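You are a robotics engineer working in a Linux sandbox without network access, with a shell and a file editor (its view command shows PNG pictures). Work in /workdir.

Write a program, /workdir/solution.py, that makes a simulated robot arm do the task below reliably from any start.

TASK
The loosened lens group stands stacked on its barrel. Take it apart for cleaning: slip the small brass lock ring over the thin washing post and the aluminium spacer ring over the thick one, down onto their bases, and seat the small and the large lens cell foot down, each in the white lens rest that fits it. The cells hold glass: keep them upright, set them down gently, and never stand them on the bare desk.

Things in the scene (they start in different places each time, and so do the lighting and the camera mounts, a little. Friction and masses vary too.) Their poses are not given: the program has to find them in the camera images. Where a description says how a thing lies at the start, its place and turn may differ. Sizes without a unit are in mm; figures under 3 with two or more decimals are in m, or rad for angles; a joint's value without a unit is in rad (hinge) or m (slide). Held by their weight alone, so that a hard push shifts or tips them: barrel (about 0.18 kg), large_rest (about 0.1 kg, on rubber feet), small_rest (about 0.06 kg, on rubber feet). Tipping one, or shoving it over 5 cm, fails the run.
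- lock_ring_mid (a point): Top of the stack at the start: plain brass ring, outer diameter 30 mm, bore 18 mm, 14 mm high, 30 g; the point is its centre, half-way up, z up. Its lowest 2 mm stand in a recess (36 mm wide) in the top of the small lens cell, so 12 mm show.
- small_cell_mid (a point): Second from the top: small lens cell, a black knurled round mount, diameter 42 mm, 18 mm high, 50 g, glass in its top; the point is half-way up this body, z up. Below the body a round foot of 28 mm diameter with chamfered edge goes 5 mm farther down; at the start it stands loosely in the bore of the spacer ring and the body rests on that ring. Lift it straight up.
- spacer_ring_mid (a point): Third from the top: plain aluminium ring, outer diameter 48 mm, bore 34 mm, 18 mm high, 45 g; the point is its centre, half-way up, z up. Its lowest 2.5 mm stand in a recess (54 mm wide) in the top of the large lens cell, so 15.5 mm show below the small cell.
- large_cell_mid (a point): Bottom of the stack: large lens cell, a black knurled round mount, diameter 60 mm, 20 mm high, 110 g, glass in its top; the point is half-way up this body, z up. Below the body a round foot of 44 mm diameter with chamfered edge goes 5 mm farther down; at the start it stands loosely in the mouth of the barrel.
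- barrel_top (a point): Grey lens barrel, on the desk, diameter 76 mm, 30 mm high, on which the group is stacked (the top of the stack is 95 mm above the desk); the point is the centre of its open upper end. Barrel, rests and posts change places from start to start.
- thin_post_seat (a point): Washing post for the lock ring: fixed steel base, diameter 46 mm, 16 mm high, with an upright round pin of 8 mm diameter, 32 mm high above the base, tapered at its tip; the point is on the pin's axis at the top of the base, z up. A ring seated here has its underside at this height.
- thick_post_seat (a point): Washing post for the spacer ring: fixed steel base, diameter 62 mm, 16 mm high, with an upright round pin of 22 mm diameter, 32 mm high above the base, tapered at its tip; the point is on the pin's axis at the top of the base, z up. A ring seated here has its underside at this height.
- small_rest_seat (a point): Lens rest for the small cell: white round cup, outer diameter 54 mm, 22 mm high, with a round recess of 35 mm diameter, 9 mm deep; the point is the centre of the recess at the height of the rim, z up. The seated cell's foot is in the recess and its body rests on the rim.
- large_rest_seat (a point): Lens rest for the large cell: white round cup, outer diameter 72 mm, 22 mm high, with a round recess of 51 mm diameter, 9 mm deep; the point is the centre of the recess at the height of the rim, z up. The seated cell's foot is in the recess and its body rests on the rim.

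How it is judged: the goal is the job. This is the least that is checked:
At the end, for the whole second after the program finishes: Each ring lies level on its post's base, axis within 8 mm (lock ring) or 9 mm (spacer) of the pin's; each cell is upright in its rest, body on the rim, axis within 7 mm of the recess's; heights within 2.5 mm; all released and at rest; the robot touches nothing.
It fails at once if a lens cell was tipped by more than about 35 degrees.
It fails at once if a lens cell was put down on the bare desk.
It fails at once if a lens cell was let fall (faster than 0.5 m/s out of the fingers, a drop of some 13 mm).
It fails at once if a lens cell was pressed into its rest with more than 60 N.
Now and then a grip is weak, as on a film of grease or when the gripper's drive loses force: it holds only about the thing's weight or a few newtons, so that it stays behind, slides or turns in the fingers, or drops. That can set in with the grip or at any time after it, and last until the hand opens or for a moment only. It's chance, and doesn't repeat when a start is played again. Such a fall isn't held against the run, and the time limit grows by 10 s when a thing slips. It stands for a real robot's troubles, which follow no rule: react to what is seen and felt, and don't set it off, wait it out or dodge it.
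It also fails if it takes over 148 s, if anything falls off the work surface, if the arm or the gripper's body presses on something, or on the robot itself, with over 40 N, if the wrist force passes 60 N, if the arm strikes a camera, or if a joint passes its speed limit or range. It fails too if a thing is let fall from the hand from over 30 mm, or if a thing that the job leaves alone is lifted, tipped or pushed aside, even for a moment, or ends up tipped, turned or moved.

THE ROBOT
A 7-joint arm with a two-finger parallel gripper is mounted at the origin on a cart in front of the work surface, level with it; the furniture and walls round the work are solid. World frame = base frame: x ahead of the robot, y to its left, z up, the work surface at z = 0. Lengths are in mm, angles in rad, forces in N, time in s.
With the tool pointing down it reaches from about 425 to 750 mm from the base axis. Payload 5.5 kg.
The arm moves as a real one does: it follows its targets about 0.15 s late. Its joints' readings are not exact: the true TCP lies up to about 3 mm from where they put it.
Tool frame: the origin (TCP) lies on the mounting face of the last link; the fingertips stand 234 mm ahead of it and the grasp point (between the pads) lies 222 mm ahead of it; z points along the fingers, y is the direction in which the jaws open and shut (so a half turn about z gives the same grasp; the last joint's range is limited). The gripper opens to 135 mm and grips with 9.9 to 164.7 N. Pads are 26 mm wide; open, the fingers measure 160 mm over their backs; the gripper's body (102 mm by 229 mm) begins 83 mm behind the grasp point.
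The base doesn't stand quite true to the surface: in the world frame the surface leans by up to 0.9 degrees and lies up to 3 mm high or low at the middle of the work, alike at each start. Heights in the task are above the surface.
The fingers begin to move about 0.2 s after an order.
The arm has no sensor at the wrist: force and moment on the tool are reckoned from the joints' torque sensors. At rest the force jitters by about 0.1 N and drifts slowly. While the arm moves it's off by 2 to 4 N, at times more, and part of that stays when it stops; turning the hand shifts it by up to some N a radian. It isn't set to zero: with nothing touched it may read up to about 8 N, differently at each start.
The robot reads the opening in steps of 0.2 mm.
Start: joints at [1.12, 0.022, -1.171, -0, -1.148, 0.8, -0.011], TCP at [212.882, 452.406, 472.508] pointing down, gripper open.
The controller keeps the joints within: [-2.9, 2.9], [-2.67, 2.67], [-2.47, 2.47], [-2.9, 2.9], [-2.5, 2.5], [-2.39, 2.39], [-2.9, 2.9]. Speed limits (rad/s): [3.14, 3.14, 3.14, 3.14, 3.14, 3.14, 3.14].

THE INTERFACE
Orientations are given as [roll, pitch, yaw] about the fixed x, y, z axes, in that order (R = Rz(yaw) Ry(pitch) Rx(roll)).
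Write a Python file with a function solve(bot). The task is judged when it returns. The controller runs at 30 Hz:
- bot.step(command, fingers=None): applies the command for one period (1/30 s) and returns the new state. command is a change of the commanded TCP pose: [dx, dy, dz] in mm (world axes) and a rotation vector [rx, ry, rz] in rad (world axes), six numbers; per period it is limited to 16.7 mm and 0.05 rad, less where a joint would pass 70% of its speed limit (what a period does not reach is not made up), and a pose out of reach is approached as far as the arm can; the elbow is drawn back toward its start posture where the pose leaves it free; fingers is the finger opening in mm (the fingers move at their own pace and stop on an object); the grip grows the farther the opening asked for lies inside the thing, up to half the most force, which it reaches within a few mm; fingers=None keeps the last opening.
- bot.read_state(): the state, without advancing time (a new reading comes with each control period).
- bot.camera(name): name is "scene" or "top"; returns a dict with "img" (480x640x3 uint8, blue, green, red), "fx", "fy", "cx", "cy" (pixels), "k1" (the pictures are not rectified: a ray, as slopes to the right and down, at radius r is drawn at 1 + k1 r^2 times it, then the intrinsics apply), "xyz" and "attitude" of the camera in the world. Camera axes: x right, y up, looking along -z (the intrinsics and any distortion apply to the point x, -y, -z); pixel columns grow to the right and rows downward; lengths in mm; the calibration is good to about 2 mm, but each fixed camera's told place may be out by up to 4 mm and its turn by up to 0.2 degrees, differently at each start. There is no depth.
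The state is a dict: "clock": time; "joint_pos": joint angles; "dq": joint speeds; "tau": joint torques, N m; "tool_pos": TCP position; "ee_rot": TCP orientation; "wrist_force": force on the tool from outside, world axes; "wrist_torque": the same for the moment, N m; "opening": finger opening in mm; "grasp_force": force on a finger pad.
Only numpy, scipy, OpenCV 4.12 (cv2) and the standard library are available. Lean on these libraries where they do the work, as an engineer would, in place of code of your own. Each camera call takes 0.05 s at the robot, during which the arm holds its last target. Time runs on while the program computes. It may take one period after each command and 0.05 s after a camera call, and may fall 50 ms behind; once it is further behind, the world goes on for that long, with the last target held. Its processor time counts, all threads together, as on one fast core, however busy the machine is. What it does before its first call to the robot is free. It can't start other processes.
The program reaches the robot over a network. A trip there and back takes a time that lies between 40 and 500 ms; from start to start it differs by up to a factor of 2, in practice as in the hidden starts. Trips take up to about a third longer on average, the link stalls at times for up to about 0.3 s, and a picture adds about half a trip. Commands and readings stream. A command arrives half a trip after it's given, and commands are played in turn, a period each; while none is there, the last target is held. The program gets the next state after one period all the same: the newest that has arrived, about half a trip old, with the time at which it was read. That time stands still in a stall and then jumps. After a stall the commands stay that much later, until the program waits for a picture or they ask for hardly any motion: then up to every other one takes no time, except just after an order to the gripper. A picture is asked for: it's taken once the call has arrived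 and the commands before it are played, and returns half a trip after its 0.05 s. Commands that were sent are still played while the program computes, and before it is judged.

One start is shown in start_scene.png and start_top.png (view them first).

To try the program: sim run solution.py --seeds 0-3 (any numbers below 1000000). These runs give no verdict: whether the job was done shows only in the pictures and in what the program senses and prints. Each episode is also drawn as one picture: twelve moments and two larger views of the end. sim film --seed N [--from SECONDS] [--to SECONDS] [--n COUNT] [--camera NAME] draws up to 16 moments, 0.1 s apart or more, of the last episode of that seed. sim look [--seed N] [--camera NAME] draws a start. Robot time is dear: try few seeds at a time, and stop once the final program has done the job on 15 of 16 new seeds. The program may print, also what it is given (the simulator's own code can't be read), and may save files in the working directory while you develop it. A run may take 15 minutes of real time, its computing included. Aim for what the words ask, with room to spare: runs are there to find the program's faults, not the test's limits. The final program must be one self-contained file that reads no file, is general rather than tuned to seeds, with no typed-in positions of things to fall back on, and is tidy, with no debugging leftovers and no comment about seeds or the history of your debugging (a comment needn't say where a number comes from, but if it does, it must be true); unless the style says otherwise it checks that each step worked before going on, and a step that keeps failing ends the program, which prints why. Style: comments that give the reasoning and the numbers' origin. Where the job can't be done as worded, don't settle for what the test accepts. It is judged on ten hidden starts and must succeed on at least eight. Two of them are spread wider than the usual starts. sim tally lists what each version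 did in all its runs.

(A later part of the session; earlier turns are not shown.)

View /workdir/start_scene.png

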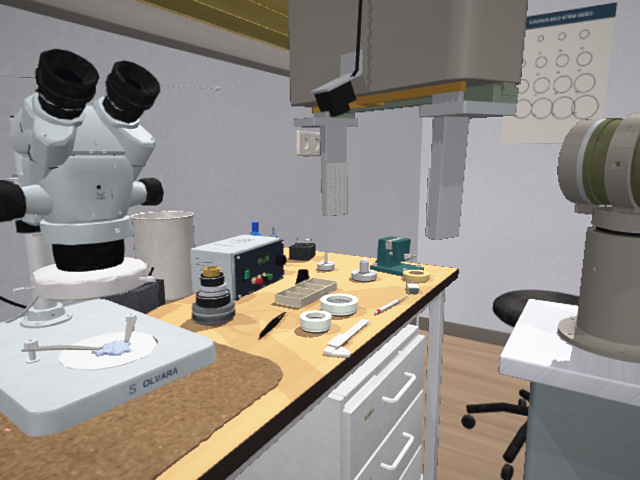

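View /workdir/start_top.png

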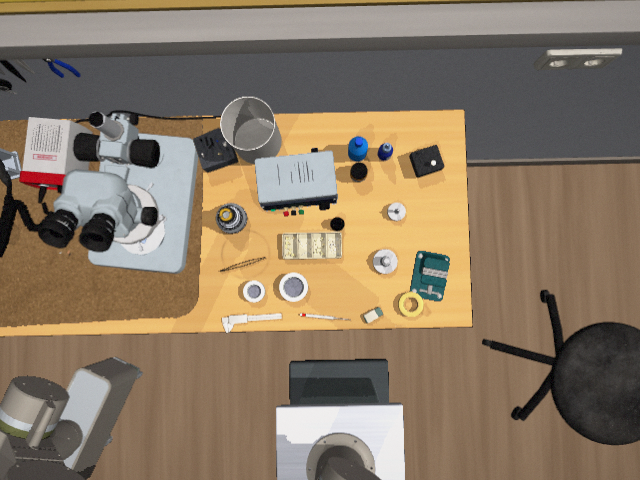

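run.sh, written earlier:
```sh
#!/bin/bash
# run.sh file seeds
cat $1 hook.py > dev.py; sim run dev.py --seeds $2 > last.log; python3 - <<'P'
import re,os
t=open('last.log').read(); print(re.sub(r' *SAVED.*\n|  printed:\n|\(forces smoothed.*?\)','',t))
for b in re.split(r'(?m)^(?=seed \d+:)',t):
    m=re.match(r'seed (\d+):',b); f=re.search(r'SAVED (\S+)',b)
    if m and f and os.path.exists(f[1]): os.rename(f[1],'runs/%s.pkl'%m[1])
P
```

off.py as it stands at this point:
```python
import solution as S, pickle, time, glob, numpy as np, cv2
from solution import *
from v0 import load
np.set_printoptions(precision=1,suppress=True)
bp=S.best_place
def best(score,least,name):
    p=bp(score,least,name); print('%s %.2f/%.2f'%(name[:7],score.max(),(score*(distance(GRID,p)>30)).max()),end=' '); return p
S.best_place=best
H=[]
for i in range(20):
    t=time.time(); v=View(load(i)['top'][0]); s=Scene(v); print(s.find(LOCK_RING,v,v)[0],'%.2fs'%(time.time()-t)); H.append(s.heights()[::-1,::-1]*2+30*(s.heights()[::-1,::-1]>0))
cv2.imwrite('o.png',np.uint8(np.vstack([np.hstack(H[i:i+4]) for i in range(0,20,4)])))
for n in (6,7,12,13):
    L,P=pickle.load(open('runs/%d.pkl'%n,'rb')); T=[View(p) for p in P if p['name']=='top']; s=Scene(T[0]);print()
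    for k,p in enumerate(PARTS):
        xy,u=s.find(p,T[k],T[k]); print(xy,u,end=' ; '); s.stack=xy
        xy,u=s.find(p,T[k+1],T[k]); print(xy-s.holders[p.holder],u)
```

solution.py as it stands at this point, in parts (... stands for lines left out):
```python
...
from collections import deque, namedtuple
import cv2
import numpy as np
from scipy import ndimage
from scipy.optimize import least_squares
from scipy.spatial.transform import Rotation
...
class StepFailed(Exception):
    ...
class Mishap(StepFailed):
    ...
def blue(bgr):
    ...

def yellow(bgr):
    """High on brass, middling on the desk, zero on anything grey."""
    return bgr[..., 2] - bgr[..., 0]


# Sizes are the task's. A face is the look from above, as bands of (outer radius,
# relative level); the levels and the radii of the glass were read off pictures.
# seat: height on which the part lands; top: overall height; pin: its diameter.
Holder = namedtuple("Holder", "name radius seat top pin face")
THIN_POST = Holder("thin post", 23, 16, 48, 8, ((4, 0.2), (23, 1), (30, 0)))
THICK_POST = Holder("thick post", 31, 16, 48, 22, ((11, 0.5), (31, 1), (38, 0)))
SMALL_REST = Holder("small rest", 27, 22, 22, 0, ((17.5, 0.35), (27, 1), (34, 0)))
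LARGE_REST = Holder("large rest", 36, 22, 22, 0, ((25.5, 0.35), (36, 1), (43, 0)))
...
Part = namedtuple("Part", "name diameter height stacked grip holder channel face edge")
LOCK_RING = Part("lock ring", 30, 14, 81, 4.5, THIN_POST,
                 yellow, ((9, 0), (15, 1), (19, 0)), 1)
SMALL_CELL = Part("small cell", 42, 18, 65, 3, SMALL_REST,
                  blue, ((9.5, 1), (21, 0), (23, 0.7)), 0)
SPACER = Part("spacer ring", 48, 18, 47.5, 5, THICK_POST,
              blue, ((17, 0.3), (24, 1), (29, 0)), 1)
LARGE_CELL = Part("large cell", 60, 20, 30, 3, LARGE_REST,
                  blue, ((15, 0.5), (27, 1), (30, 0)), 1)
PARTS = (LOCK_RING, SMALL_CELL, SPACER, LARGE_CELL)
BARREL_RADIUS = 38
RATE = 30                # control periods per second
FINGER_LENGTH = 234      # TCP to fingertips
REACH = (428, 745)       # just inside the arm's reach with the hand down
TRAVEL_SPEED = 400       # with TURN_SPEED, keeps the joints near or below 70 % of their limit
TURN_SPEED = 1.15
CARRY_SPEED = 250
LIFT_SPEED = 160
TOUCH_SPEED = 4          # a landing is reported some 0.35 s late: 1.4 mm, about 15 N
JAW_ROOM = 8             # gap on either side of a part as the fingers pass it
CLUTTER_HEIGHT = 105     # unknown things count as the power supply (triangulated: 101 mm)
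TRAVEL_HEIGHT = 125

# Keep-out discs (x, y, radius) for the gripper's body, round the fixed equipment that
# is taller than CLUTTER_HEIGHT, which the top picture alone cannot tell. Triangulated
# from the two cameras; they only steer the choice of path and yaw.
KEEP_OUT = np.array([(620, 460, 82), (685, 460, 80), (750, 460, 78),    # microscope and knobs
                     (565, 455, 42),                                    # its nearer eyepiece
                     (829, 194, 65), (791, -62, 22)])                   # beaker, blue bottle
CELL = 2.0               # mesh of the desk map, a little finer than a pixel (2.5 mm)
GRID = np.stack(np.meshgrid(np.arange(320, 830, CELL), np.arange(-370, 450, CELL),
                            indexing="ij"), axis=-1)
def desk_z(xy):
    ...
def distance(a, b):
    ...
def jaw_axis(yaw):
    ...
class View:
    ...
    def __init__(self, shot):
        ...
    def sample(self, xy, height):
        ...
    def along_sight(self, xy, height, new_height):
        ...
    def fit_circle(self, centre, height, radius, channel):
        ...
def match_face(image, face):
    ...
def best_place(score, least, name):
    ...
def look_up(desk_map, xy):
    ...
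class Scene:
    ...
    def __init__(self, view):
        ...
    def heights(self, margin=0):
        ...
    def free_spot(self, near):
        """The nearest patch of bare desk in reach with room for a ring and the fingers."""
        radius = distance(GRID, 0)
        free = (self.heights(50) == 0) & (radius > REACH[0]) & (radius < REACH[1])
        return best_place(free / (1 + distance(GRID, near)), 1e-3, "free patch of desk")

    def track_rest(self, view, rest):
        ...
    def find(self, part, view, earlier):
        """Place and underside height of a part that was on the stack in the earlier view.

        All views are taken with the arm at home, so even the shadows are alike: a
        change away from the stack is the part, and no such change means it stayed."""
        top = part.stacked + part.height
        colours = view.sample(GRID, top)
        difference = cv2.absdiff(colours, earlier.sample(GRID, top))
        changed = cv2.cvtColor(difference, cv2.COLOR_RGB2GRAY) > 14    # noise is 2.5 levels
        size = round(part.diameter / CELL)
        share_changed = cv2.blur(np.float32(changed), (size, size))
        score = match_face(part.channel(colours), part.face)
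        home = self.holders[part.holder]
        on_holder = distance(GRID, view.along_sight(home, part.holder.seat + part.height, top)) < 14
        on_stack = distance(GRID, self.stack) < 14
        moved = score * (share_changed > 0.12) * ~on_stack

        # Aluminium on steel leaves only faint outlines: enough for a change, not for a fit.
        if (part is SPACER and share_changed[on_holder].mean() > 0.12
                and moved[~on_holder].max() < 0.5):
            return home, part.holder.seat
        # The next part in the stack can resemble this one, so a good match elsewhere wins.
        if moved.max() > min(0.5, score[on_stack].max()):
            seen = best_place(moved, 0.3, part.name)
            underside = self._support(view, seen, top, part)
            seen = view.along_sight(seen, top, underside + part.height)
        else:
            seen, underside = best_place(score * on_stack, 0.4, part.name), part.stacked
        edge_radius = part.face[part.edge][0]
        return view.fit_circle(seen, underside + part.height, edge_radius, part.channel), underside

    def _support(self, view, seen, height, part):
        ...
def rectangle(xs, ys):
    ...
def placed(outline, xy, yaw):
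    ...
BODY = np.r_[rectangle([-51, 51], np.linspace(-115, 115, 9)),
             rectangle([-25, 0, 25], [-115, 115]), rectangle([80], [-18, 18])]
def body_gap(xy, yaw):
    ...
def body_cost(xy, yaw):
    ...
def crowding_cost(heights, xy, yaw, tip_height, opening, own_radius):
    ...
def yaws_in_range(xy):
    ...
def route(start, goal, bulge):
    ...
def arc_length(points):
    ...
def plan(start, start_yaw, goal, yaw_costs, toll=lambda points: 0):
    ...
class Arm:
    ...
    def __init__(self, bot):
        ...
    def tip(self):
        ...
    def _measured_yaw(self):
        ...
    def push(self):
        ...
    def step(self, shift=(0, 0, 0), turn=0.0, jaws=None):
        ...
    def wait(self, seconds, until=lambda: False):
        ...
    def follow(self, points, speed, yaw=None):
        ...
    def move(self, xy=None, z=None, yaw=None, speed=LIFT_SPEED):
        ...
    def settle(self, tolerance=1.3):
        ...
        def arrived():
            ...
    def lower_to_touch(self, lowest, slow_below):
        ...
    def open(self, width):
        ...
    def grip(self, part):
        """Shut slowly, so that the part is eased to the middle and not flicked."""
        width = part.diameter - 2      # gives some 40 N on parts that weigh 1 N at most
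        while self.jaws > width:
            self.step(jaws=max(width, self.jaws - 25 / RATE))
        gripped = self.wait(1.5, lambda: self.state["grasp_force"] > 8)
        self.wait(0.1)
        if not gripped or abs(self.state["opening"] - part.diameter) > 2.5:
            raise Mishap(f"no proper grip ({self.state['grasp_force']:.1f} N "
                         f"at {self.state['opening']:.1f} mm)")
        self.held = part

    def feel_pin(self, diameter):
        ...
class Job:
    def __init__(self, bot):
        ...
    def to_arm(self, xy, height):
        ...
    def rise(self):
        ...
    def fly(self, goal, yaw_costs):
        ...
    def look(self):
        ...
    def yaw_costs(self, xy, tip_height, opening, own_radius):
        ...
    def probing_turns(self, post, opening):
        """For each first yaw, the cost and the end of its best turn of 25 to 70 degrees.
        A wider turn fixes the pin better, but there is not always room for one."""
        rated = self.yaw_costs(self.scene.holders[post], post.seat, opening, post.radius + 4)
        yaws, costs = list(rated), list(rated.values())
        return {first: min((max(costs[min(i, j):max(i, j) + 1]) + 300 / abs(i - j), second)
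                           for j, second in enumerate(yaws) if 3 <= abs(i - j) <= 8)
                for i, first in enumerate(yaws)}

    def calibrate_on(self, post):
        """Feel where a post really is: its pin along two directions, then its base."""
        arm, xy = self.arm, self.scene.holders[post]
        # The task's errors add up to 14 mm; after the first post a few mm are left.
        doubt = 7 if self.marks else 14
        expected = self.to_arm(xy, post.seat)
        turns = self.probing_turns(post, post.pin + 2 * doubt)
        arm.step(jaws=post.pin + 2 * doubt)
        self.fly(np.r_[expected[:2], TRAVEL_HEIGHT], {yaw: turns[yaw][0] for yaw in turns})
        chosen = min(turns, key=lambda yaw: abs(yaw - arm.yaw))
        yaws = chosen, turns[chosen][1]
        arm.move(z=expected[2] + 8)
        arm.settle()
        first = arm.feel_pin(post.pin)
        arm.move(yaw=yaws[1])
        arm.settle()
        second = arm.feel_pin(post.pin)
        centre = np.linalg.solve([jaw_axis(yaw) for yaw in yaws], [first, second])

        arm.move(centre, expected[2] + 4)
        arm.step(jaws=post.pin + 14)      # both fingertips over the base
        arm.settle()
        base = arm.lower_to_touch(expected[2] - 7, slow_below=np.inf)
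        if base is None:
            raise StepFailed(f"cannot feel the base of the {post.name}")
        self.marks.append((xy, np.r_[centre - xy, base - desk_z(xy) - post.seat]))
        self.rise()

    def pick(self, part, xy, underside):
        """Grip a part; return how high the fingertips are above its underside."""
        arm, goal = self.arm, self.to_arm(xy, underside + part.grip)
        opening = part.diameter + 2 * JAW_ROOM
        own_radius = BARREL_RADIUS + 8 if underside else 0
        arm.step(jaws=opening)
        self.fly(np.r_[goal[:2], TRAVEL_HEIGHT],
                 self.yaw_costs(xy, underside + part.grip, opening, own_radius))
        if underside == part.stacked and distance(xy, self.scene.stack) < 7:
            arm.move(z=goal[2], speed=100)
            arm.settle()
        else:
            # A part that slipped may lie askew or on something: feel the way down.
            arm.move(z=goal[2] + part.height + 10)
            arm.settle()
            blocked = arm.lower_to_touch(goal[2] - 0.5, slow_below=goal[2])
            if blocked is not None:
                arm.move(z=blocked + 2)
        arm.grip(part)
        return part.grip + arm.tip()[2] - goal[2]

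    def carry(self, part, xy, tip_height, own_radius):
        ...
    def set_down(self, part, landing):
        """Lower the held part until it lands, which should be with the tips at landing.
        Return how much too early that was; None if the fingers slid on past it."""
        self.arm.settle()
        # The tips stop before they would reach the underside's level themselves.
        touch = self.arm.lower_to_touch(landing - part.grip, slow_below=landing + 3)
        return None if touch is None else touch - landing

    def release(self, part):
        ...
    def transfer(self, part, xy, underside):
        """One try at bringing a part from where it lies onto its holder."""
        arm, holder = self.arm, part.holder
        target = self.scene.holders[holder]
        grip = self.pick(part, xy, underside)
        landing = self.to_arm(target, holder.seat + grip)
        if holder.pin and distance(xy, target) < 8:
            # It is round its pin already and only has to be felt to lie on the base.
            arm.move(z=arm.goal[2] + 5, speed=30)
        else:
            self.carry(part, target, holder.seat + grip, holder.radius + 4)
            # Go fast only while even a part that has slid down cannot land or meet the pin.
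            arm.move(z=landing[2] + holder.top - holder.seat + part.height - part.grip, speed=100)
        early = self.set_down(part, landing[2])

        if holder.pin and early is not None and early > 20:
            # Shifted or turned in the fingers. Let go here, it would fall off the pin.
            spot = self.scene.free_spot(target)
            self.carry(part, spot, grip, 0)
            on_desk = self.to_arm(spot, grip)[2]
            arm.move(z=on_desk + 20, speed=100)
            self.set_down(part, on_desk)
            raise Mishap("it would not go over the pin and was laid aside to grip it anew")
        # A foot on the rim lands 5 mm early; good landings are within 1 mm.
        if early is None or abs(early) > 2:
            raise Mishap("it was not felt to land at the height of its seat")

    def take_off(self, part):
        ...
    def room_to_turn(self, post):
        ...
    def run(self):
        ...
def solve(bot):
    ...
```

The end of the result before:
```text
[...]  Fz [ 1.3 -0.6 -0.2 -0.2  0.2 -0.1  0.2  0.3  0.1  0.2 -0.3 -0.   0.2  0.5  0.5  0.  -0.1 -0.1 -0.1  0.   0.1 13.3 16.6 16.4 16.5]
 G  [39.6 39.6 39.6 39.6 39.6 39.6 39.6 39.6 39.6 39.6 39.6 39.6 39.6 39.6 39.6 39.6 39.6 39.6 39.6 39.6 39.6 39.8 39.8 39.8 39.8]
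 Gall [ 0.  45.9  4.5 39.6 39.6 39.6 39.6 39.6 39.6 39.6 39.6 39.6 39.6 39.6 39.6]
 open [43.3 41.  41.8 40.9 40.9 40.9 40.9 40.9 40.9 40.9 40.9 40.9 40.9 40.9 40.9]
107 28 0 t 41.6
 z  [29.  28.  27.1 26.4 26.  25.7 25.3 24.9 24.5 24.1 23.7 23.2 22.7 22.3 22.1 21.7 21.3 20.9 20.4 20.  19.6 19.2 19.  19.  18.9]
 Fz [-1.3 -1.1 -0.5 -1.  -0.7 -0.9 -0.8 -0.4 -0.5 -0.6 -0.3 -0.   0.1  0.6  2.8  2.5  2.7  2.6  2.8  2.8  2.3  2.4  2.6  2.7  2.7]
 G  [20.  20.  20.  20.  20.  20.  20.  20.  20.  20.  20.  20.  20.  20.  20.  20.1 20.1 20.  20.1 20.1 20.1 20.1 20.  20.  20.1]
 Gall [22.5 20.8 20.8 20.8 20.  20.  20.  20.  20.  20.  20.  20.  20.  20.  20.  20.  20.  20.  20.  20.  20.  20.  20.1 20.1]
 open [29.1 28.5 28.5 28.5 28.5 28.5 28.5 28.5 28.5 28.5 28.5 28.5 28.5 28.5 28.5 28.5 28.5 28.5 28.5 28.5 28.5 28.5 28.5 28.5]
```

```bash
cd /workdir; python3 - <<'E'
from solution import *; import pickle
for n in (3,5,18,101,102,103,104,107):
    L,P=pickle.load(open('runs/%d.pkl'%n,'rb')); p=np.array([l['tool_pos'] for l in L]); y=np.array([l['ee_rot'][2]-np.pi for l in L])
    g=(distance(placed(BODY,p[:,:2],y)[:,:,None],KEEP_OUT[:,:2])-KEEP_OUT[:,2]).min(1)
    g[(p[:,2:]-139)>np.array([450,450,450,450,175,130])]=99
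    print(n,[(round(g[i,k]),round(L[i]['clock'])) for k,i in enumerate(g.argmin(0))])
t=open('solution.py').read()
def rep(a,b):
    global t
    assert t.count(a)==1,a; t=t.replace(a,b)
def span(a,b,c):
    global t
    i=t.index(a); j=t.index(b,i); t=t[:i]+c+t[j:]
span("\n        arm.move(centre, expected[2] + 4)","    def pick(",'''        # With the lean known, one touch gives the height of the whole desk.
        base = expected[2] if self.marks else self.feel_base(post, centre, expected[2])
        self.marks.append((xy, np.r_[centre - xy, base - desk_z(xy) - post.seat]))
        self.rise()

    def feel_base(self, post, centre, expected):
        """Height at which both fingertips, either side of the pin, meet a post's base."""
        self.arm.step(jaws=post.pin + 14)
        self.arm.move(centre, expected + 4)
        self.arm.settle()
        base = self.arm.lower_to_touch(expected - 7, slow_below=np.inf)
        if base is None:
            raise StepFailed(f"cannot feel the base of the {post.name}")
        return base

''')
rep('''        self.arm.step(jaws=post.pin + 14)
        self.arm.move(centre, expected + 4)
''','''        self.arm.move(centre, expected + 4)
        self.arm.step(jaws=post.pin + 14)
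''')
rep("its pin along two directions, then its base.","its pin is felt along two directions.")
rep('"""Feel where a post really is: its pin is felt along','"""Learn where a post really is by feeling its pin along')
rep("arm.move(z=goal[2] + part.height + 10)","arm.move(z=goal[2] + part.height + (0 if underside else 10))")
span("        if holder.pin and distance(xy, target) < 8:","        else:\n            self.carry",'''        if distance(xy, target) < 8:
            # On its holder already: lift it by more than a foot's length and centre it.
            arm.move(z=arm.goal[2] + 7, speed=40)
            arm.move(landing[:2], speed=40)
''')
rep('''        # A foot on the rim lands 5 mm early; good landings are within 1 mm.
        if early is None or abs(early) > 2:
''','''        if holder.pin and abs(early) > LANDING_TOLERANCE:
            # It slid in the fingers, but the pin keeps it in place: no picture is needed
            # to take a fresh grip and feel for the base again.
            self.release(part)
            arm.move(z=landing[2], speed=40)
            arm.settle()
            arm.grip(part)
            gripped_at = arm.tip()[2]
            arm.move(z=gripped_at + 3, speed=40)
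            early = self.set_down(part, gripped_at)
        if abs(early) > LANDING_TOLERANCE:
''')
rep("early is not None and early > 20","early > 20")
rep("None if the fingers slid on past it.","-inf if the fingers slid on past it.")
rep("return None if touch is None else","return -np.inf if touch is None else")
rep("JAW_ROOM = 8 ","LANDING_TOLERANCE = 2    # good landings are within 1 mm; a foot on the rim is 5 mm early\nJAW_ROOM = 8 ")
rep("TRAVEL_HEIGHT = 125\n","TRAVEL_HEIGHT = 125      # of the empty hand: 20 mm over the clutter\n")
rep("# gives some 40 N on parts that weigh 1 N at most","# gives 20 to 55 N; the parts weigh about 1 N or less")
rep("(noise is 2.5 levels)" if "(noise is 2.5 levels)" in t else "# noise is 2.5 levels","# noise: 2.5 levels")
rep("+ 300 / abs(i - j)","+ 200 / abs(i - j)")
open('solution.py','w').write(t)
E
cat > inject.py <<'E'

_sd=Job.set_down; _n={}
def _f(s,part,landing):
    _n[part.name]=_n.get(part.name,0)+1
    r=_sd(s,part,landing)
    return -np.inf if _n[part.name]==1 else r
Job.set_down=_f
E
cat solution.py inject.py > inj.py; ./run.sh inj.py 104; sed -n '/^class Job/,$p' solution.py; awk 'length>100{print FILENAME": "FNR}' solution.py
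```

```text
3 [(22, 8), (17, 15), (34, 42), (68, 2), (24, 8), (99, 0)]
5 [(23, 30), (31, 24), (27, 24), (29, 18), (27, 24), (99, 0)]
18 [(46, 89), (25, 66), (32, 49), (82, 81), (32, 52), (38, 60)]
101 [(27, 17), (30, 68), (33, 76), (50, 17), (9, 9), (90, 91)]
102 [(17, 29), (30, 17), (29, 18), (40, 29), (11, 23), (99, 0)]
103 [(13, 63), (22, 63), (24, 75), (37, 64), (13, 80), (41, 19)]
104 [(25, 2), (24, 43), (33, 42), (48, 1), (7, 13), (46, 20)]
107 [(15, 26), (22, 86), (16, 26), (39, 86), (19, 22), (65, 110)]
seed 104: ran (126.95 s, 0.28 s of it while the program computed)
  peaks : {'wrist_N': 17.35, 'joint_speed': 0.5}
    cal [636.7 248.2] [ 3.7  2.  -0.2] t15
     | cal [ 617.6 -100.8] [ 3.7  1.3 -0.2] t26
     | early -inf grip 37 | early -0.3 grip 36 | seen [-1.3  1. ] 16 | lock ring: on the thin post at 46 s
    early -inf grip 49 | seen [ 0.3 -1.8] 22 | small cell: it was not felt to land at the height of its seat; it lies 2 mm from the small rest
    early -0.0 grip 49 | seen [0.3 0.3] 22 | small cell: on the small rest at 73 s
    early -inf grip 56 | early -0.0 grip 56 | seen [0. 0.] 16 | spacer ring: on the thick post at 96 s
    early -inf grip 49 | seen [-0.4 -1.5] 22 | large cell: it was not felt to land at the height of its seat; it lies 2 mm from the large rest
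    early -0.0 grip 50 | seen [0.4 0.7] 22 | large cell: on the large rest at 125 s
    Done: all four parts are in place.
seed 104 drawn, picture: /workdir/pics/film_43_104.png
1 run

class Job:
    def __init__(self, bot):
        self.bot = bot
        self.arm = Arm(bot)
        self.home, self.home_yaw = self.arm.goal, self.arm.yaw
        self.view = View(bot.camera("top"))
        self.scene = Scene(self.view)
        self.marks = []      # (place seen, correction felt in x, y and z) per post

    def to_arm(self, xy, height):
        """Arm coordinates of a place in the picture at a height above the desk."""
        point = np.r_[xy, desk_z(xy) + height]
        if not self.marks:
            return point
        seen, correction = map(np.array, zip(*self.marks))
        # Shift, plus turn and scale as one complex factor. A mark is good to about
        # 0.5 mm and the factor is about 0.003 (0.2 degrees), so it is damped by their
        # ratio, 170 mm: posts that stand close together say little about it.
        spread = (seen - seen.mean(axis=0)) @ [1, 1j]
        factor = np.vdot(spread, correction[:, :2] @ [1, 1j]) / (np.vdot(spread, spread) + 170 ** 2)
        extra = factor * ((xy - seen.mean(axis=0)) @ [1, 1j])
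        return point + correction.mean(axis=0) + [extra.real, extra.imag, 0]

    def rise(self):
        if self.arm.goal[2] < TRAVEL_HEIGHT - 1:
            self.arm.move(z=TRAVEL_HEIGHT)

    def fly(self, goal, yaw_costs):
        """Take the empty hand to a point above the clutter, sloping to its height."""
        arm = self.arm
        self.rise()
        path, yaw = plan(arm.goal[:2], arm.yaw, goal[:2], yaw_costs)
        slope = np.linspace(arm.goal[2], goal[2], len(path))
        arm.follow(np.c_[path, slope], TRAVEL_SPEED, yaw)
        arm.settle(tolerance=3)

    def look(self):
        self.fly(self.home, {self.home_yaw: 0})
        self.view = View(self.bot.camera("top"))

    def yaw_costs(self, xy, tip_height, opening, own_radius):
        """Rate each yaw for working at a place, the turn back home included."""
        heights = self.scene.heights()
        return {yaw: (body_cost(xy, yaw) + abs(yaw - self.home_yaw) / 0.3
                      + crowding_cost(heights, xy, yaw, tip_height, opening, own_radius))
                for yaw in yaws_in_range(xy)}

    def probing_turns(self, post, opening):
        """For each first yaw, the cost and the end of its best turn of 25 to 70 degrees.
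        A wider turn fixes the pin better, but there is not always room for one."""
        rated = self.yaw_costs(self.scene.holders[post], post.seat, opening, post.radius + 4)
        yaws, costs = list(rated), list(rated.values())
        return {first: min((max(costs[min(i, j):max(i, j) + 1]) + 200 / abs(i - j), second)
                           for j, second in enumerate(yaws) if 3 <= abs(i - j) <= 8)
                for i, first in enumerate(yaws)}

    def calibrate_on(self, post):
        """Learn where a post really is by feeling its pin along two directions."""
        arm, xy = self.arm, self.scene.holders[post]
        # The task's errors add up to 14 mm; after the first post a few mm are left.
        doubt = 7 if self.marks else 14
        expected = self.to_arm(xy, post.seat)
        turns = self.probing_turns(post, post.pin + 2 * doubt)
        arm.step(jaws=post.pin + 2 * doubt)
        self.fly(np.r_[expected[:2], TRAVEL_HEIGHT], {yaw: turns[yaw][0] for yaw in turns})
        chosen = min(turns, key=lambda yaw: abs(yaw - arm.yaw))
        yaws = chosen, turns[chosen][1]
        arm.move(z=expected[2] + 8)
        arm.settle()
        first = arm.feel_pin(post.pin)
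        arm.move(yaw=yaws[1])
        arm.settle()
        second = arm.feel_pin(post.pin)
        centre = np.linalg.solve([jaw_axis(yaw) for yaw in yaws], [first, second])
        # With the lean known, one touch gives the height of the whole desk.
        base = expected[2] if self.marks else self.feel_base(post, centre, expected[2])
        self.marks.append((xy, np.r_[centre - xy, base - desk_z(xy) - post.seat]))
        self.rise()

    def feel_base(self, post, centre, expected):
        """Height at which both fingertips, either side of the pin, meet a post's base."""
        self.arm.move(centre, expected + 4)
        self.arm.step(jaws=post.pin + 14)
        self.arm.settle()
        base = self.arm.lower_to_touch(expected - 7, slow_below=np.inf)
        if base is None:
            raise StepFailed(f"cannot feel the base of the {post.name}")
        return base

    def pick(self, part, xy, underside):
        """Grip a part; return how high the fingertips are above its underside."""
        arm, goal = self.arm, self.to_arm(xy, underside + part.grip)
        opening = part.diameter + 2 * JAW_ROOM
        own_radius = BARREL_RADIUS + 8 if underside else 0
        arm.step(jaws=opening)
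        self.fly(np.r_[goal[:2], TRAVEL_HEIGHT],
                 self.yaw_costs(xy, underside + part.grip, opening, own_radius))
        if underside == part.stacked and distance(xy, self.scene.stack) < 7:
            arm.move(z=goal[2], speed=100)
            arm.settle()
        else:
            # A part that slipped may lie askew or on something: feel the way down.
            arm.move(z=goal[2] + part.height + (0 if underside else 10))
            arm.settle()
            blocked = arm.lower_to_touch(goal[2] - 0.5, slow_below=goal[2])
            if blocked is not None:
                arm.move(z=blocked + 2)
        arm.grip(part)
        return part.grip + arm.tip()[2] - goal[2]

    def carry(self, part, xy, tip_height, own_radius):
        """Lift the held part straight up and take it over xy, for setting down there.

        Glass is best carried low and over bare desk, so the route bows round clutter
        and runs just above what is left under the part and the fingers."""
        arm, beneath = self.arm, self.scene.heights(part.diameter / 2 + 20)
        path, yaw = plan(arm.goal[:2], arm.yaw, self.to_arm(xy, 0)[:2],
                         self.yaw_costs(xy, tip_height, part.diameter + 12, own_radius),
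                         toll=lambda points: look_up(beneath, points) / 20)
        # A foot hangs 8 mm below the tips; the rest is for a part that has slid down.
        arm.move(z=(desk_z(path) + look_up(beneath, path)).max() + 28, speed=80)
        arm.settle(tolerance=8)
        arm.follow(np.c_[path, np.full(len(path), arm.goal[2])], CARRY_SPEED, yaw)
        arm.settle(tolerance=8)

    def set_down(self, part, landing):
        """Lower the held part until it lands, which should be with the tips at landing.
        Return how much too early that was; -inf if the fingers slid on past it."""
        self.arm.settle()
        # The tips stop before they would reach the underside's level themselves.
        touch = self.arm.lower_to_touch(landing - part.grip, slow_below=landing + 3)
        return -np.inf if touch is None else touch - landing

    def release(self, part):
        self.arm.held = None
        self.arm.wait(0.15)
        self.arm.open(max(part.diameter + 12, self.arm.state["opening"] + 4))

    def transfer(self, part, xy, underside):
        """One try at bringing a part from where it lies onto its holder."""
        arm, holder = self.arm, part.holder
        target = self.scene.holders[holder]
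        grip = self.pick(part, xy, underside)
        landing = self.to_arm(target, holder.seat + grip)
        if distance(xy, target) < 8:
            # On its holder already: lift it by more than a foot's length and centre it.
            arm.move(z=arm.goal[2] + 7, speed=40)
            arm.move(landing[:2], speed=40)
        else:
            self.carry(part, target, holder.seat + grip, holder.radius + 4)
            # Go fast only while even a part that has slid down cannot land or meet the pin.
            arm.move(z=landing[2] + holder.top - holder.seat + part.height - part.grip, speed=100)
        early = self.set_down(part, landing[2])

        if holder.pin and early > 20:
            # Shifted or turned in the fingers. Let go here, it would fall off the pin.
            spot = self.scene.free_spot(target)
            self.carry(part, spot, grip, 0)
            on_desk = self.to_arm(spot, grip)[2]
            arm.move(z=on_desk + 20, speed=100)
            self.set_down(part, on_desk)
            raise Mishap("it would not go over the pin and was laid aside to grip it anew")
        if holder.pin and abs(early) > LANDING_TOLERANCE:
            # It slid in the fingers, but the pin keeps it in place: no picture is needed
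            # to take a fresh grip and feel for the base again.
            self.release(part)
            arm.move(z=landing[2], speed=40)
            arm.settle()
            arm.grip(part)
            gripped_at = arm.tip()[2]
            arm.move(z=gripped_at + 3, speed=40)
            early = self.set_down(part, gripped_at)
        if abs(early) > LANDING_TOLERANCE:
            raise Mishap("it was not felt to land at the height of its seat")

    def take_off(self, part):
        """Try until the part has been both felt and seen to be on its holder."""
        scene, holder, earlier = self.scene, part.holder, self.view
        scene.stack_height = part.stacked + 3      # the rim of the recess it stands in
        xy, underside = scene.find(part, self.view, earlier)
        scene.stack = xy
        for _ in range(4):
            if not holder.pin and distance(xy, scene.holders[holder]) > part.diameter:
                scene.track_rest(self.view, holder)
            fault = None
            try:
                self.transfer(part, xy, underside)
            except Mishap as mishap:
                fault = mishap
            self.release(part)
            self.look()
            xy, underside = scene.find(part, self.view, earlier)
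            # The play is 3.5 mm in a rest and up to 6 mm on a pin; the picture adds 1 mm.
            miss = distance(xy, scene.holders[holder])
            if not fault and miss < (7 if holder.pin else 5):
                print(f"{part.name}: on the {holder.name} at {self.arm.state['clock']:.0f} s")
                return
            print(f"{part.name}: {fault or 'not seen in place'}; "
                  f"it lies {miss:.0f} mm from the {holder.name}")
        raise StepFailed(f"the {part.name} is not on the {holder.name} after four tries")

    def room_to_turn(self, post):
        """The gap the body can keep at a post during the smallest probing turn."""
        xy = self.scene.holders[post]
        return max(body_gap(xy, yaw + np.linspace(0, 0.45, 4)) for yaw in yaws_in_range(xy)[:-3])

    def run(self):
        # One post already gives the bulk of the correction, so a hemmed-in one is left out.
        posts = (THICK_POST, THIN_POST)
        roomy = [post for post in posts if self.room_to_turn(post) > 10]
        for post in sorted(roomy or [max(posts, key=self.room_to_turn)],
                           key=lambda post: distance(self.scene.holders[post], self.home[:2])):
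            self.calibrate_on(post)
        for part in PARTS:
            self.take_off(part)


def solve(bot):
    try:
        Job(bot).run()
    except StepFailed as error:
        print(f"Stopped: {error}")
    else:
        print("Done: all four parts are in place.")
```

```bash
cd /workdir; python3 - <<'E'
t=open('solution.py').read()
def rep(a,b):
    global t
    assert t.count(a)==1,a; t=t.replace(a,b)
rep('''"""The nearest patch of bare desk in reach with room for a ring and the fingers."""''','''"""A nearby patch of bare desk in reach, with room for a ring and the fingers."""''')
rep('''        return best_place(free / (1 + distance(GRID, near)), 1e-3, "free patch of desk")''','''        # The pull toward the middle of the map keeps it away from the desk's edges.
        remoteness = distance(GRID, near) + 0.4 * distance(GRID, GRID.mean(axis=(0, 1)))
        return best_place(free / (1 + remoteness), 1e-3, "free patch of desk")''')
rep("were read off pictures","were estimated from pictures")
open('solution.py','w').write(t)
E
sim run solution.py --seeds 200-215 > final.log; grep -v -e drawn -e printed final.log | sed 's/(forces.*limit)//'
python3 - <<'E'
import re,cv2,numpy as np
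F=re.findall(r'picture: (\S+)',open('/workdir/final.log').read()); I=[]
for f in F:
    m=cv2.imread(f); I.append(cv2.resize(np.hstack([m[825:995,170:440],m[880:1050,750:1020]]),None,fx=1.8,fy=1.8,interpolation=cv2.INTER_CUBIC))
print(len(I))
for k in (0,8): cv2.imwrite('/workdir/f%d.png'%k,np.vstack([np.hstack(I[i:i+2]) for i in range(k,k+8,2)]))
E
sim tally
```

View /workdir/f0.png

View /workdir/f8.png

```text
seed 200: ran (91.32 s, 0.2 s of it while the program computed)
  peaks : {'wrist_N': 23.76, 'joint_speed': 0.5}
    lock ring: on the thin post at 43 s
    small cell: on the small rest at 58 s
    spacer ring: on the thick post at 75 s
    large cell: on the large rest at 90 s
    Done: all four parts are in place.
seed 201: ran (104.58 s, 0.14 s of it while the program computed)
  peaks : {'wrist_N': 24.77, 'joint_speed': 0.36}
    lock ring: on the thin post at 41 s
    small cell: it was not felt to land at the height of its seat; it lies 1 mm from the small rest
    small cell: on the small rest at 71 s
    spacer ring: on the thick post at 87 s
    large cell: on the large rest at 103 s
    Done: all four parts are in place.
seed 202: ran (85.34 s, 0.15 s of it while the program computed)
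  peaks : {'wrist_N': 22.21, 'joint_speed': 0.57}
    lock ring: on the thin post at 37 s
    small cell: on the small rest at 51 s
    spacer ring: on the thick post at 70 s
    large cell: on the large rest at 84 s
    Done: all four parts are in place.
seed 203: ran (52.78 s, 0.15 s of it while the program computed)
  peaks : {'wrist_N': 16.11, 'joint_speed': 0.36}
    lock ring: on the thin post at 35 s
    small cell: on the small rest at 51 s
    Stopped: cannot see the spacer ring (best match 0.20)
seed 204: ran (97.74 s, 0.13 s of it while the program computed)
  peaks : {'wrist_N': 23.29, 'joint_speed': 0.36}
    lock ring: on the thin post at 43 s
    small cell: it slipped out of the fingers; it lies 127 mm from the small rest
    small cell: on the small rest at 63 s
    spacer ring: on the thick post at 80 s
    large cell: on the large rest at 96 s
    Done: all four parts are in place.
seed 205: ran (120.39 s, 0.14 s of it while the program computed)
  peaks : {'wrist_N': 24.91, 'joint_speed': 0.36}
    lock ring: on the thin post at 44 s
    small cell: it was not felt to land at the height of its seat; it lies 0 mm from the small rest
    small cell: it was not felt to land at the height of its seat; it lies 1 mm from the small rest
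    small cell: on the small rest at 86 s
    spacer ring: on the thick post at 104 s
    large cell: on the large rest at 119 s
    Done: all four parts are in place.
seed 206: ran (95.12 s, 0.15 s of it while the program computed)
  peaks : {'wrist_N': 24.98, 'joint_speed': 0.42}
    lock ring: on the thin post at 43 s
    small cell: on the small rest at 59 s
    spacer ring: on the thick post at 77 s
    large cell: on the large rest at 94 s
    Done: all four parts are in place.
seed 207: ran (93.33 s, 0.18 s of it while the program computed)
  peaks : {'wrist_N': 24.25, 'joint_speed': 0.5}
    lock ring: on the thin post at 45 s
    small cell: on the small rest at 58 s
    spacer ring: on the thick post at 77 s
    large cell: on the large rest at 92 s
    Done: all four parts are in place.
seed 208: ran (107.56 s, 0.19 s of it while the program computed)
  peaks : {'wrist_N': 31.44, 'joint_speed': 0.47}
    lock ring: on the thin post at 34 s
    small cell: it was not felt to land at the height of its seat; it lies 2 mm from the small rest
    small cell: on the small rest at 65 s
    spacer ring: on the thick post at 90 s
    large cell: on the large rest at 106 s
    Done: all four parts are in place.
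seed 209: ran (107.55 s, 0.14 s of it while the program computed)
  peaks : {'wrist_N': 24.85, 'joint_speed': 0.36}
    lock ring: on the thin post at 45 s
    small cell: on the small rest at 57 s
    spacer ring: on the thick post at 74 s
    large cell: it was not felt to land at the height of its seat; it lies 2 mm from the large rest
    large cell: on the large rest at 106 s
    Done: all four parts are in place.
seed 210: ran (94.76 s, 0.14 s of it while the program computed)
  peaks : {'wrist_N': 23.81, 'joint_speed': 0.36}
    lock ring: on the thin post at 44 s
    small cell: on the small rest at 59 s
    spacer ring: on the thick post at 76 s
    large cell: on the large rest at 93 s
    Done: all four parts are in place.
seed 211: ran (111.18 s, 0.15 s of it while the program computed)
  peaks : {'wrist_N': 24.32, 'joint_speed': 0.52}
    lock ring: on the thin post at 49 s
    small cell: it was not felt to land at the height of its seat; it lies 1 mm from the small rest
    small cell: on the small rest at 78 s
    spacer ring: on the thick post at 94 s
    large cell: on the large rest at 110 s
    Done: all four parts are in place.
seed 212: ran (110.42 s, 0.14 s of it while the program computed)
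  peaks : {'wrist_N': 34.22, 'joint_speed': 0.49}
    lock ring: on the thin post at 49 s
    small cell: it was not felt to land at the height of its seat; it lies 1 mm from the small rest
    small cell: on the small rest at 76 s
    spacer ring: on the thick post at 95 s
    large cell: on the large rest at 109 s
    Done: all four parts are in place.
seed 213: ran (96.6 s, 0.15 s of it while the program computed)
  peaks : {'wrist_N': 17.25, 'joint_speed': 0.36}
    lock ring: on the thin post at 45 s
    small cell: on the small rest at 60 s
    spacer ring: on the thick post at 78 s
    large cell: on the large rest at 95 s
    Done: all four parts are in place.
seed 214: ran (91.11 s, 0.14 s of it while the program computed)
  peaks : {'wrist_N': 27.9, 'joint_speed': 0.36}
    lock ring: on the thin post at 42 s
    small cell: on the small rest at 58 s
    spacer ring: on the thick post at 75 s
    large cell: on the large rest at 90 s
    Done: all four parts are in place.
seed 215: ran (100.95 s, 0.14 s of it while the program computed)
  peaks : {'wrist_N': 20.33, 'joint_speed': 0.36}
    lock ring: on the thin post at 42 s
    small cell: on the small rest at 58 s
    spacer ring: on the thick post at 84 s
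    large cell: on the large rest at 99 s
    Done: all four parts are in place.
16 run
16
version 1, grab.py: 20 runs, on seeds 0-19; peak wrist force 0 N, highest fall 0 mm, largest shift of a thing to be left alone 0 mm
version 2, e1.py: 1 runs, on seeds 5; peak wrist force 20 N, highest fall 0 mm, largest shift of a thing to be left alone 0 mm
version 3, dev.py: 4 runs, on seeds 6-7,12-13; peak wrist force 35 N, highest fall 0 mm, largest shift of a thing to be left alone 0 mm
version 4, dev.py: 4 runs, on seeds 2-5; peak wrist force 43 N, highest fall 0 mm, largest shift of a thing to be left alone 0 mm
version 5, dev.py: 3 runs, on seeds 3,5,18; peak wrist force 29 N, highest fall 0 mm, largest shift of a thing to be left alone 0 mm
version 6, dev.py: 1 runs, on seeds 15; peak wrist force 14 N, highest fall 0 mm, largest shift of a thing to be left alone 0 mm
version 7, dev.py: 1 runs, on seeds 11; peak wrist force 25 N, highest fall 0 mm, largest shift of a thing to be left alone 0 mm
version 8, dev.py: 8 runs, on seeds 100-107; peak wrist force 31 N, highest fall 0 mm, largest shift of a thing to be left alone 0 mm
version 9, dev.py: 1 runs, on seeds 104; peak wrist force 17 N, highest fall 0 mm, largest shift of a thing to be left alone 0 mm
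version 10, solution.py as it stands: 16 runs, on seeds 200-215; peak wrist force 34 N, highest fall 2 mm, largest shift of a thing to be left alone 0 mm
```

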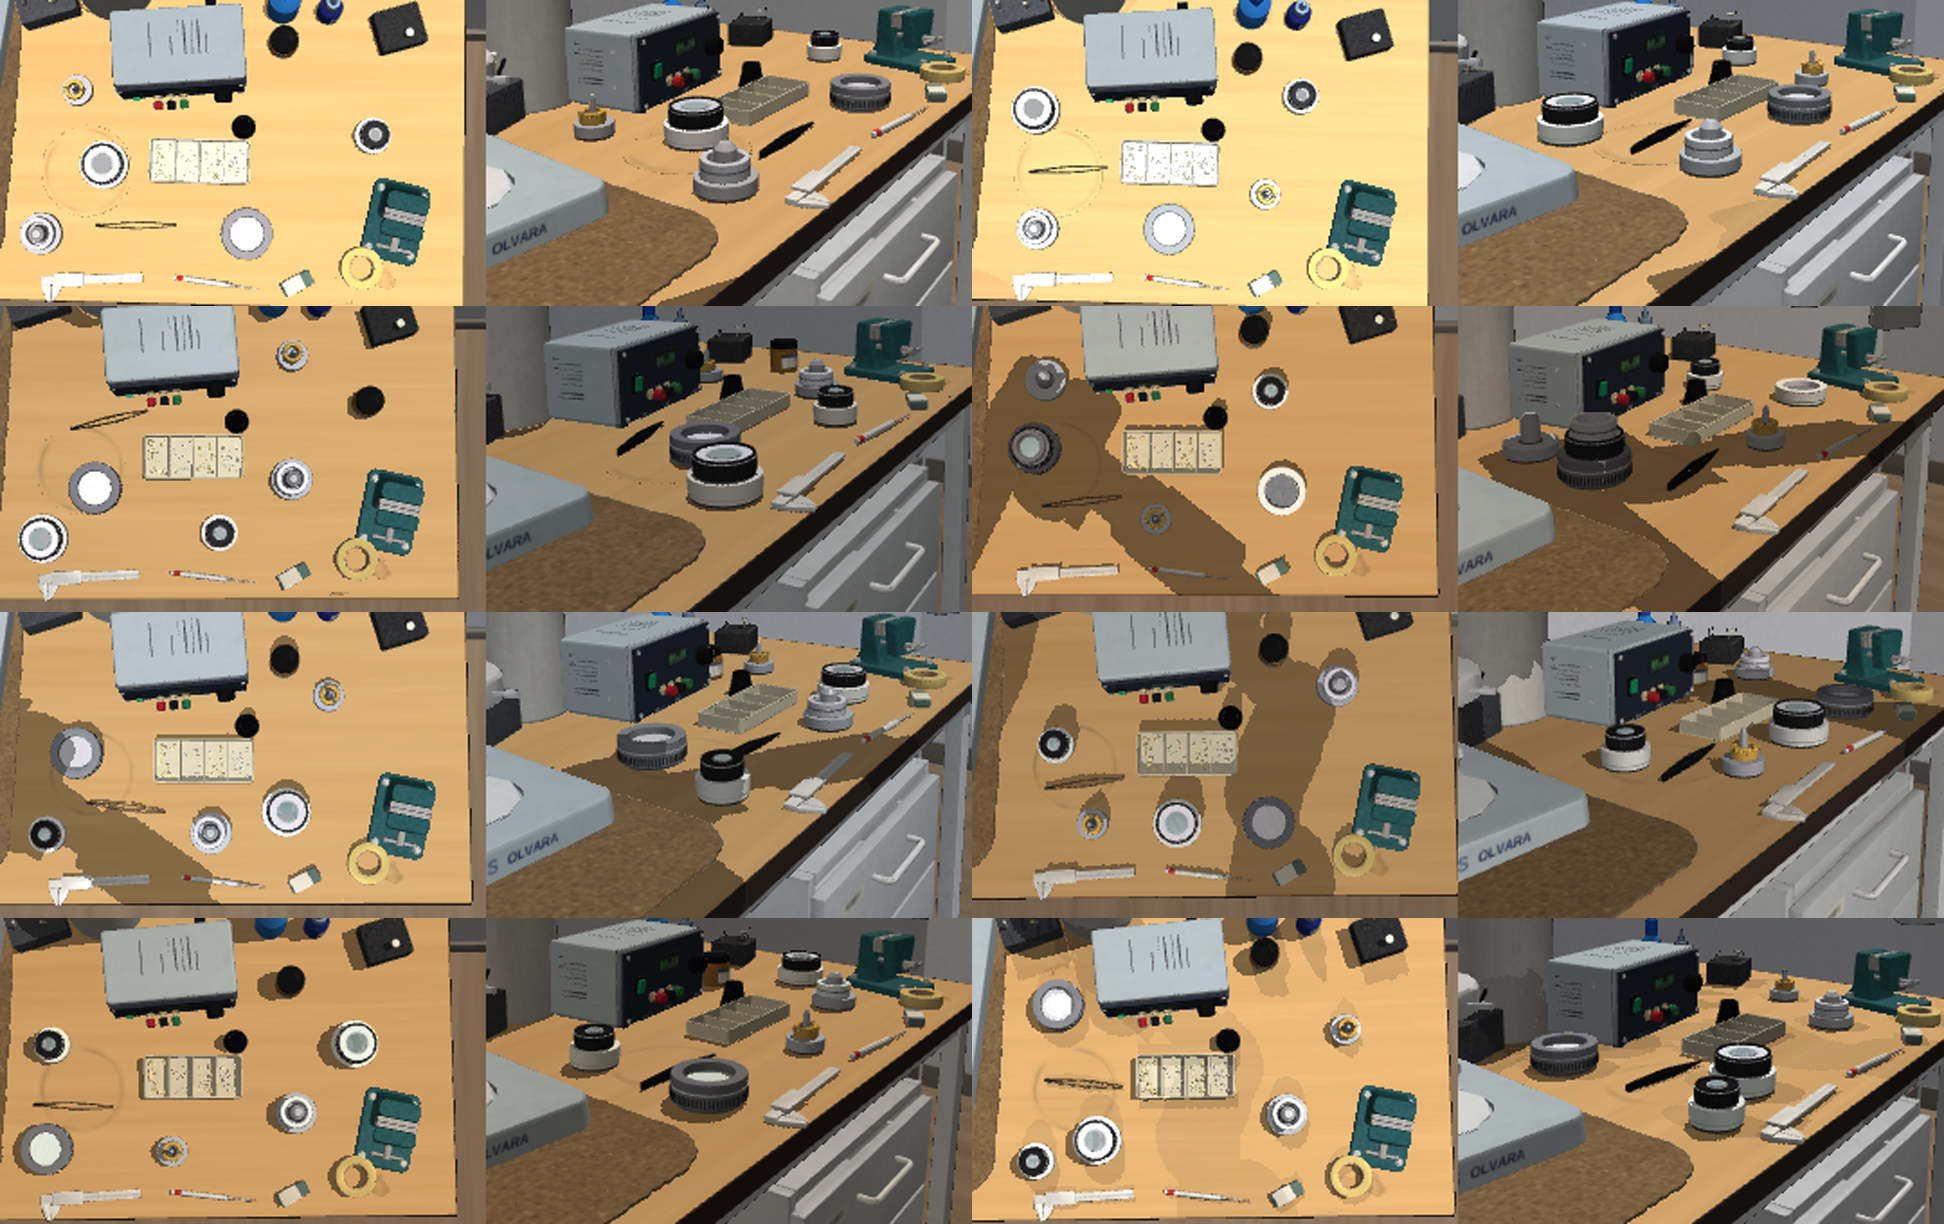

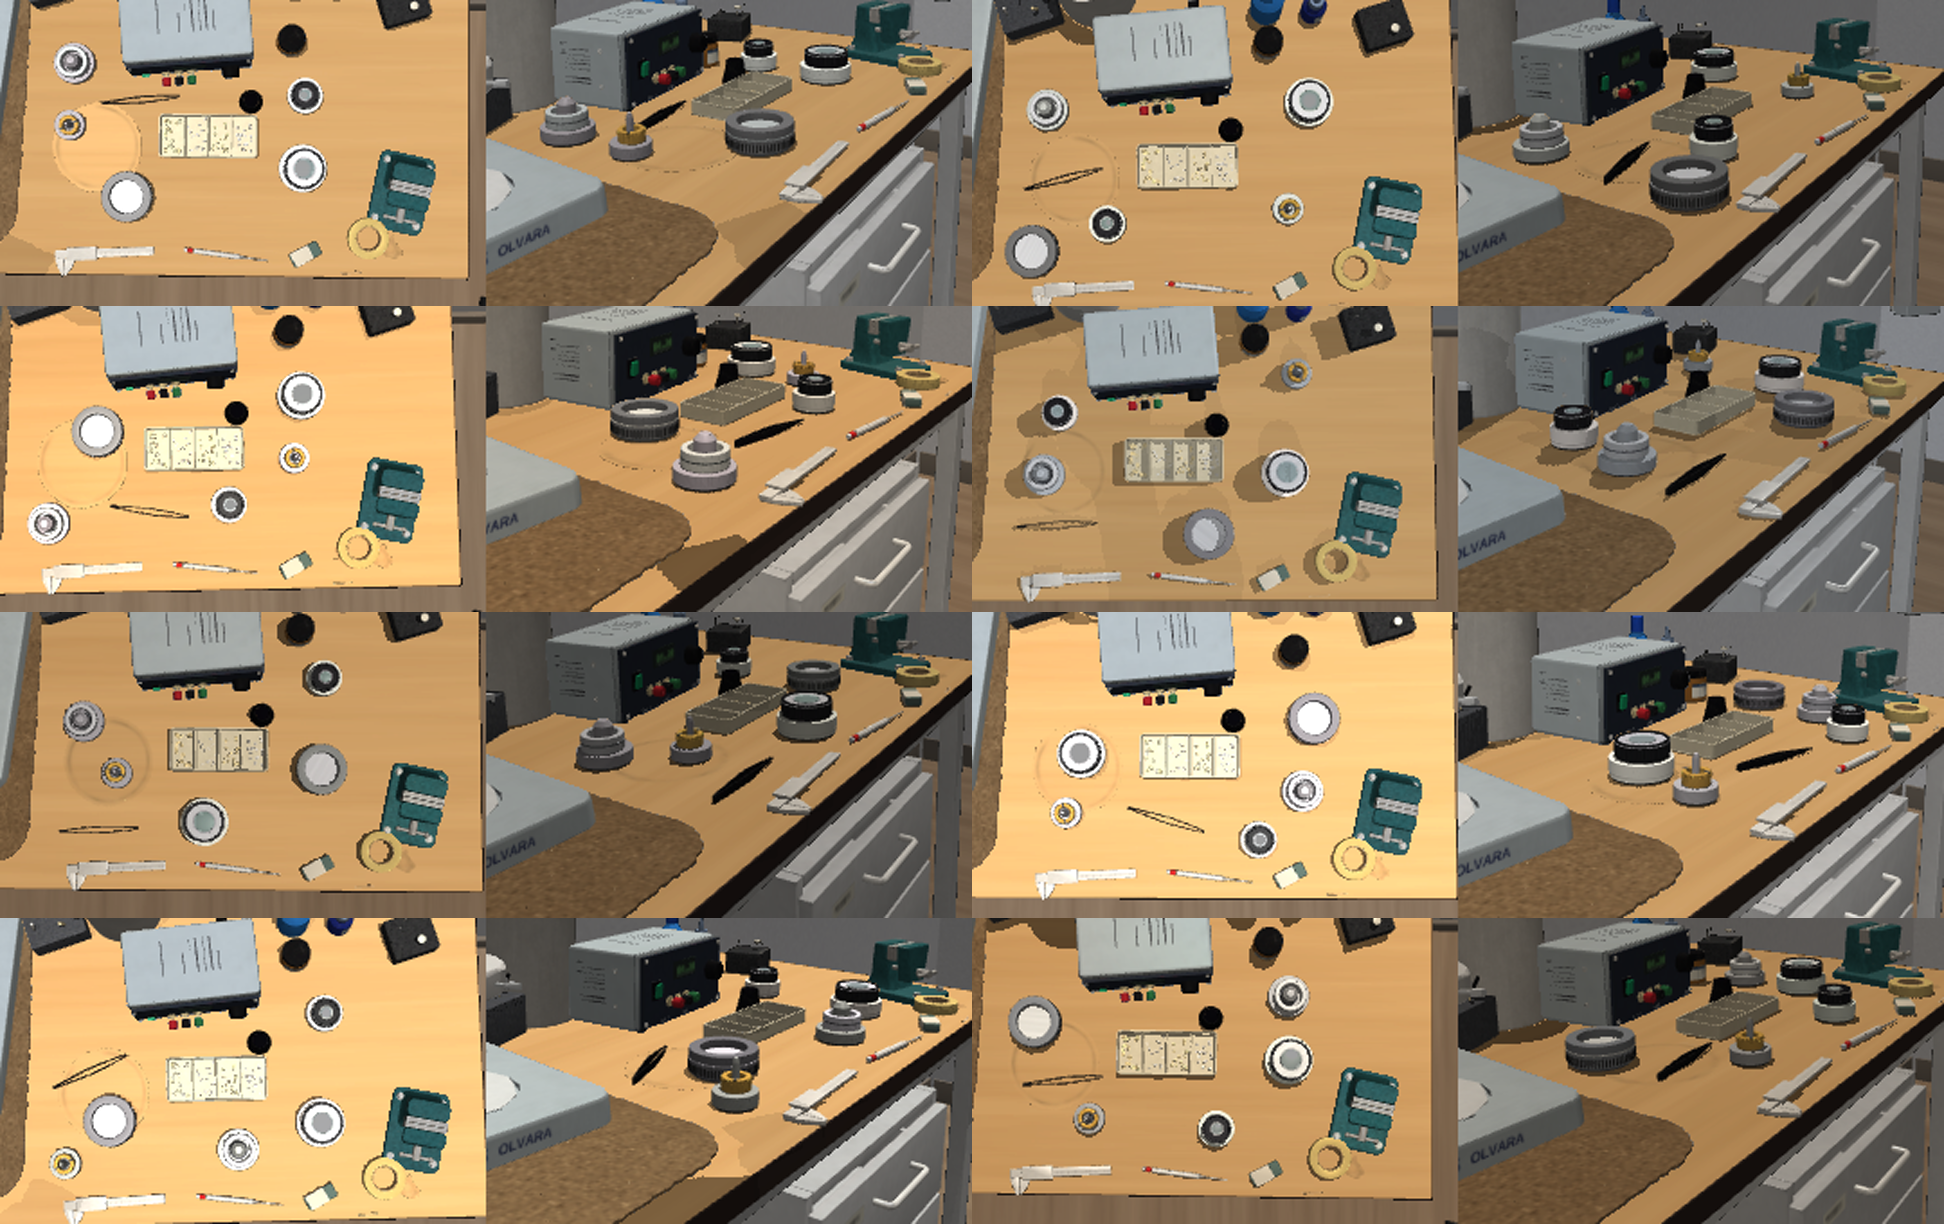

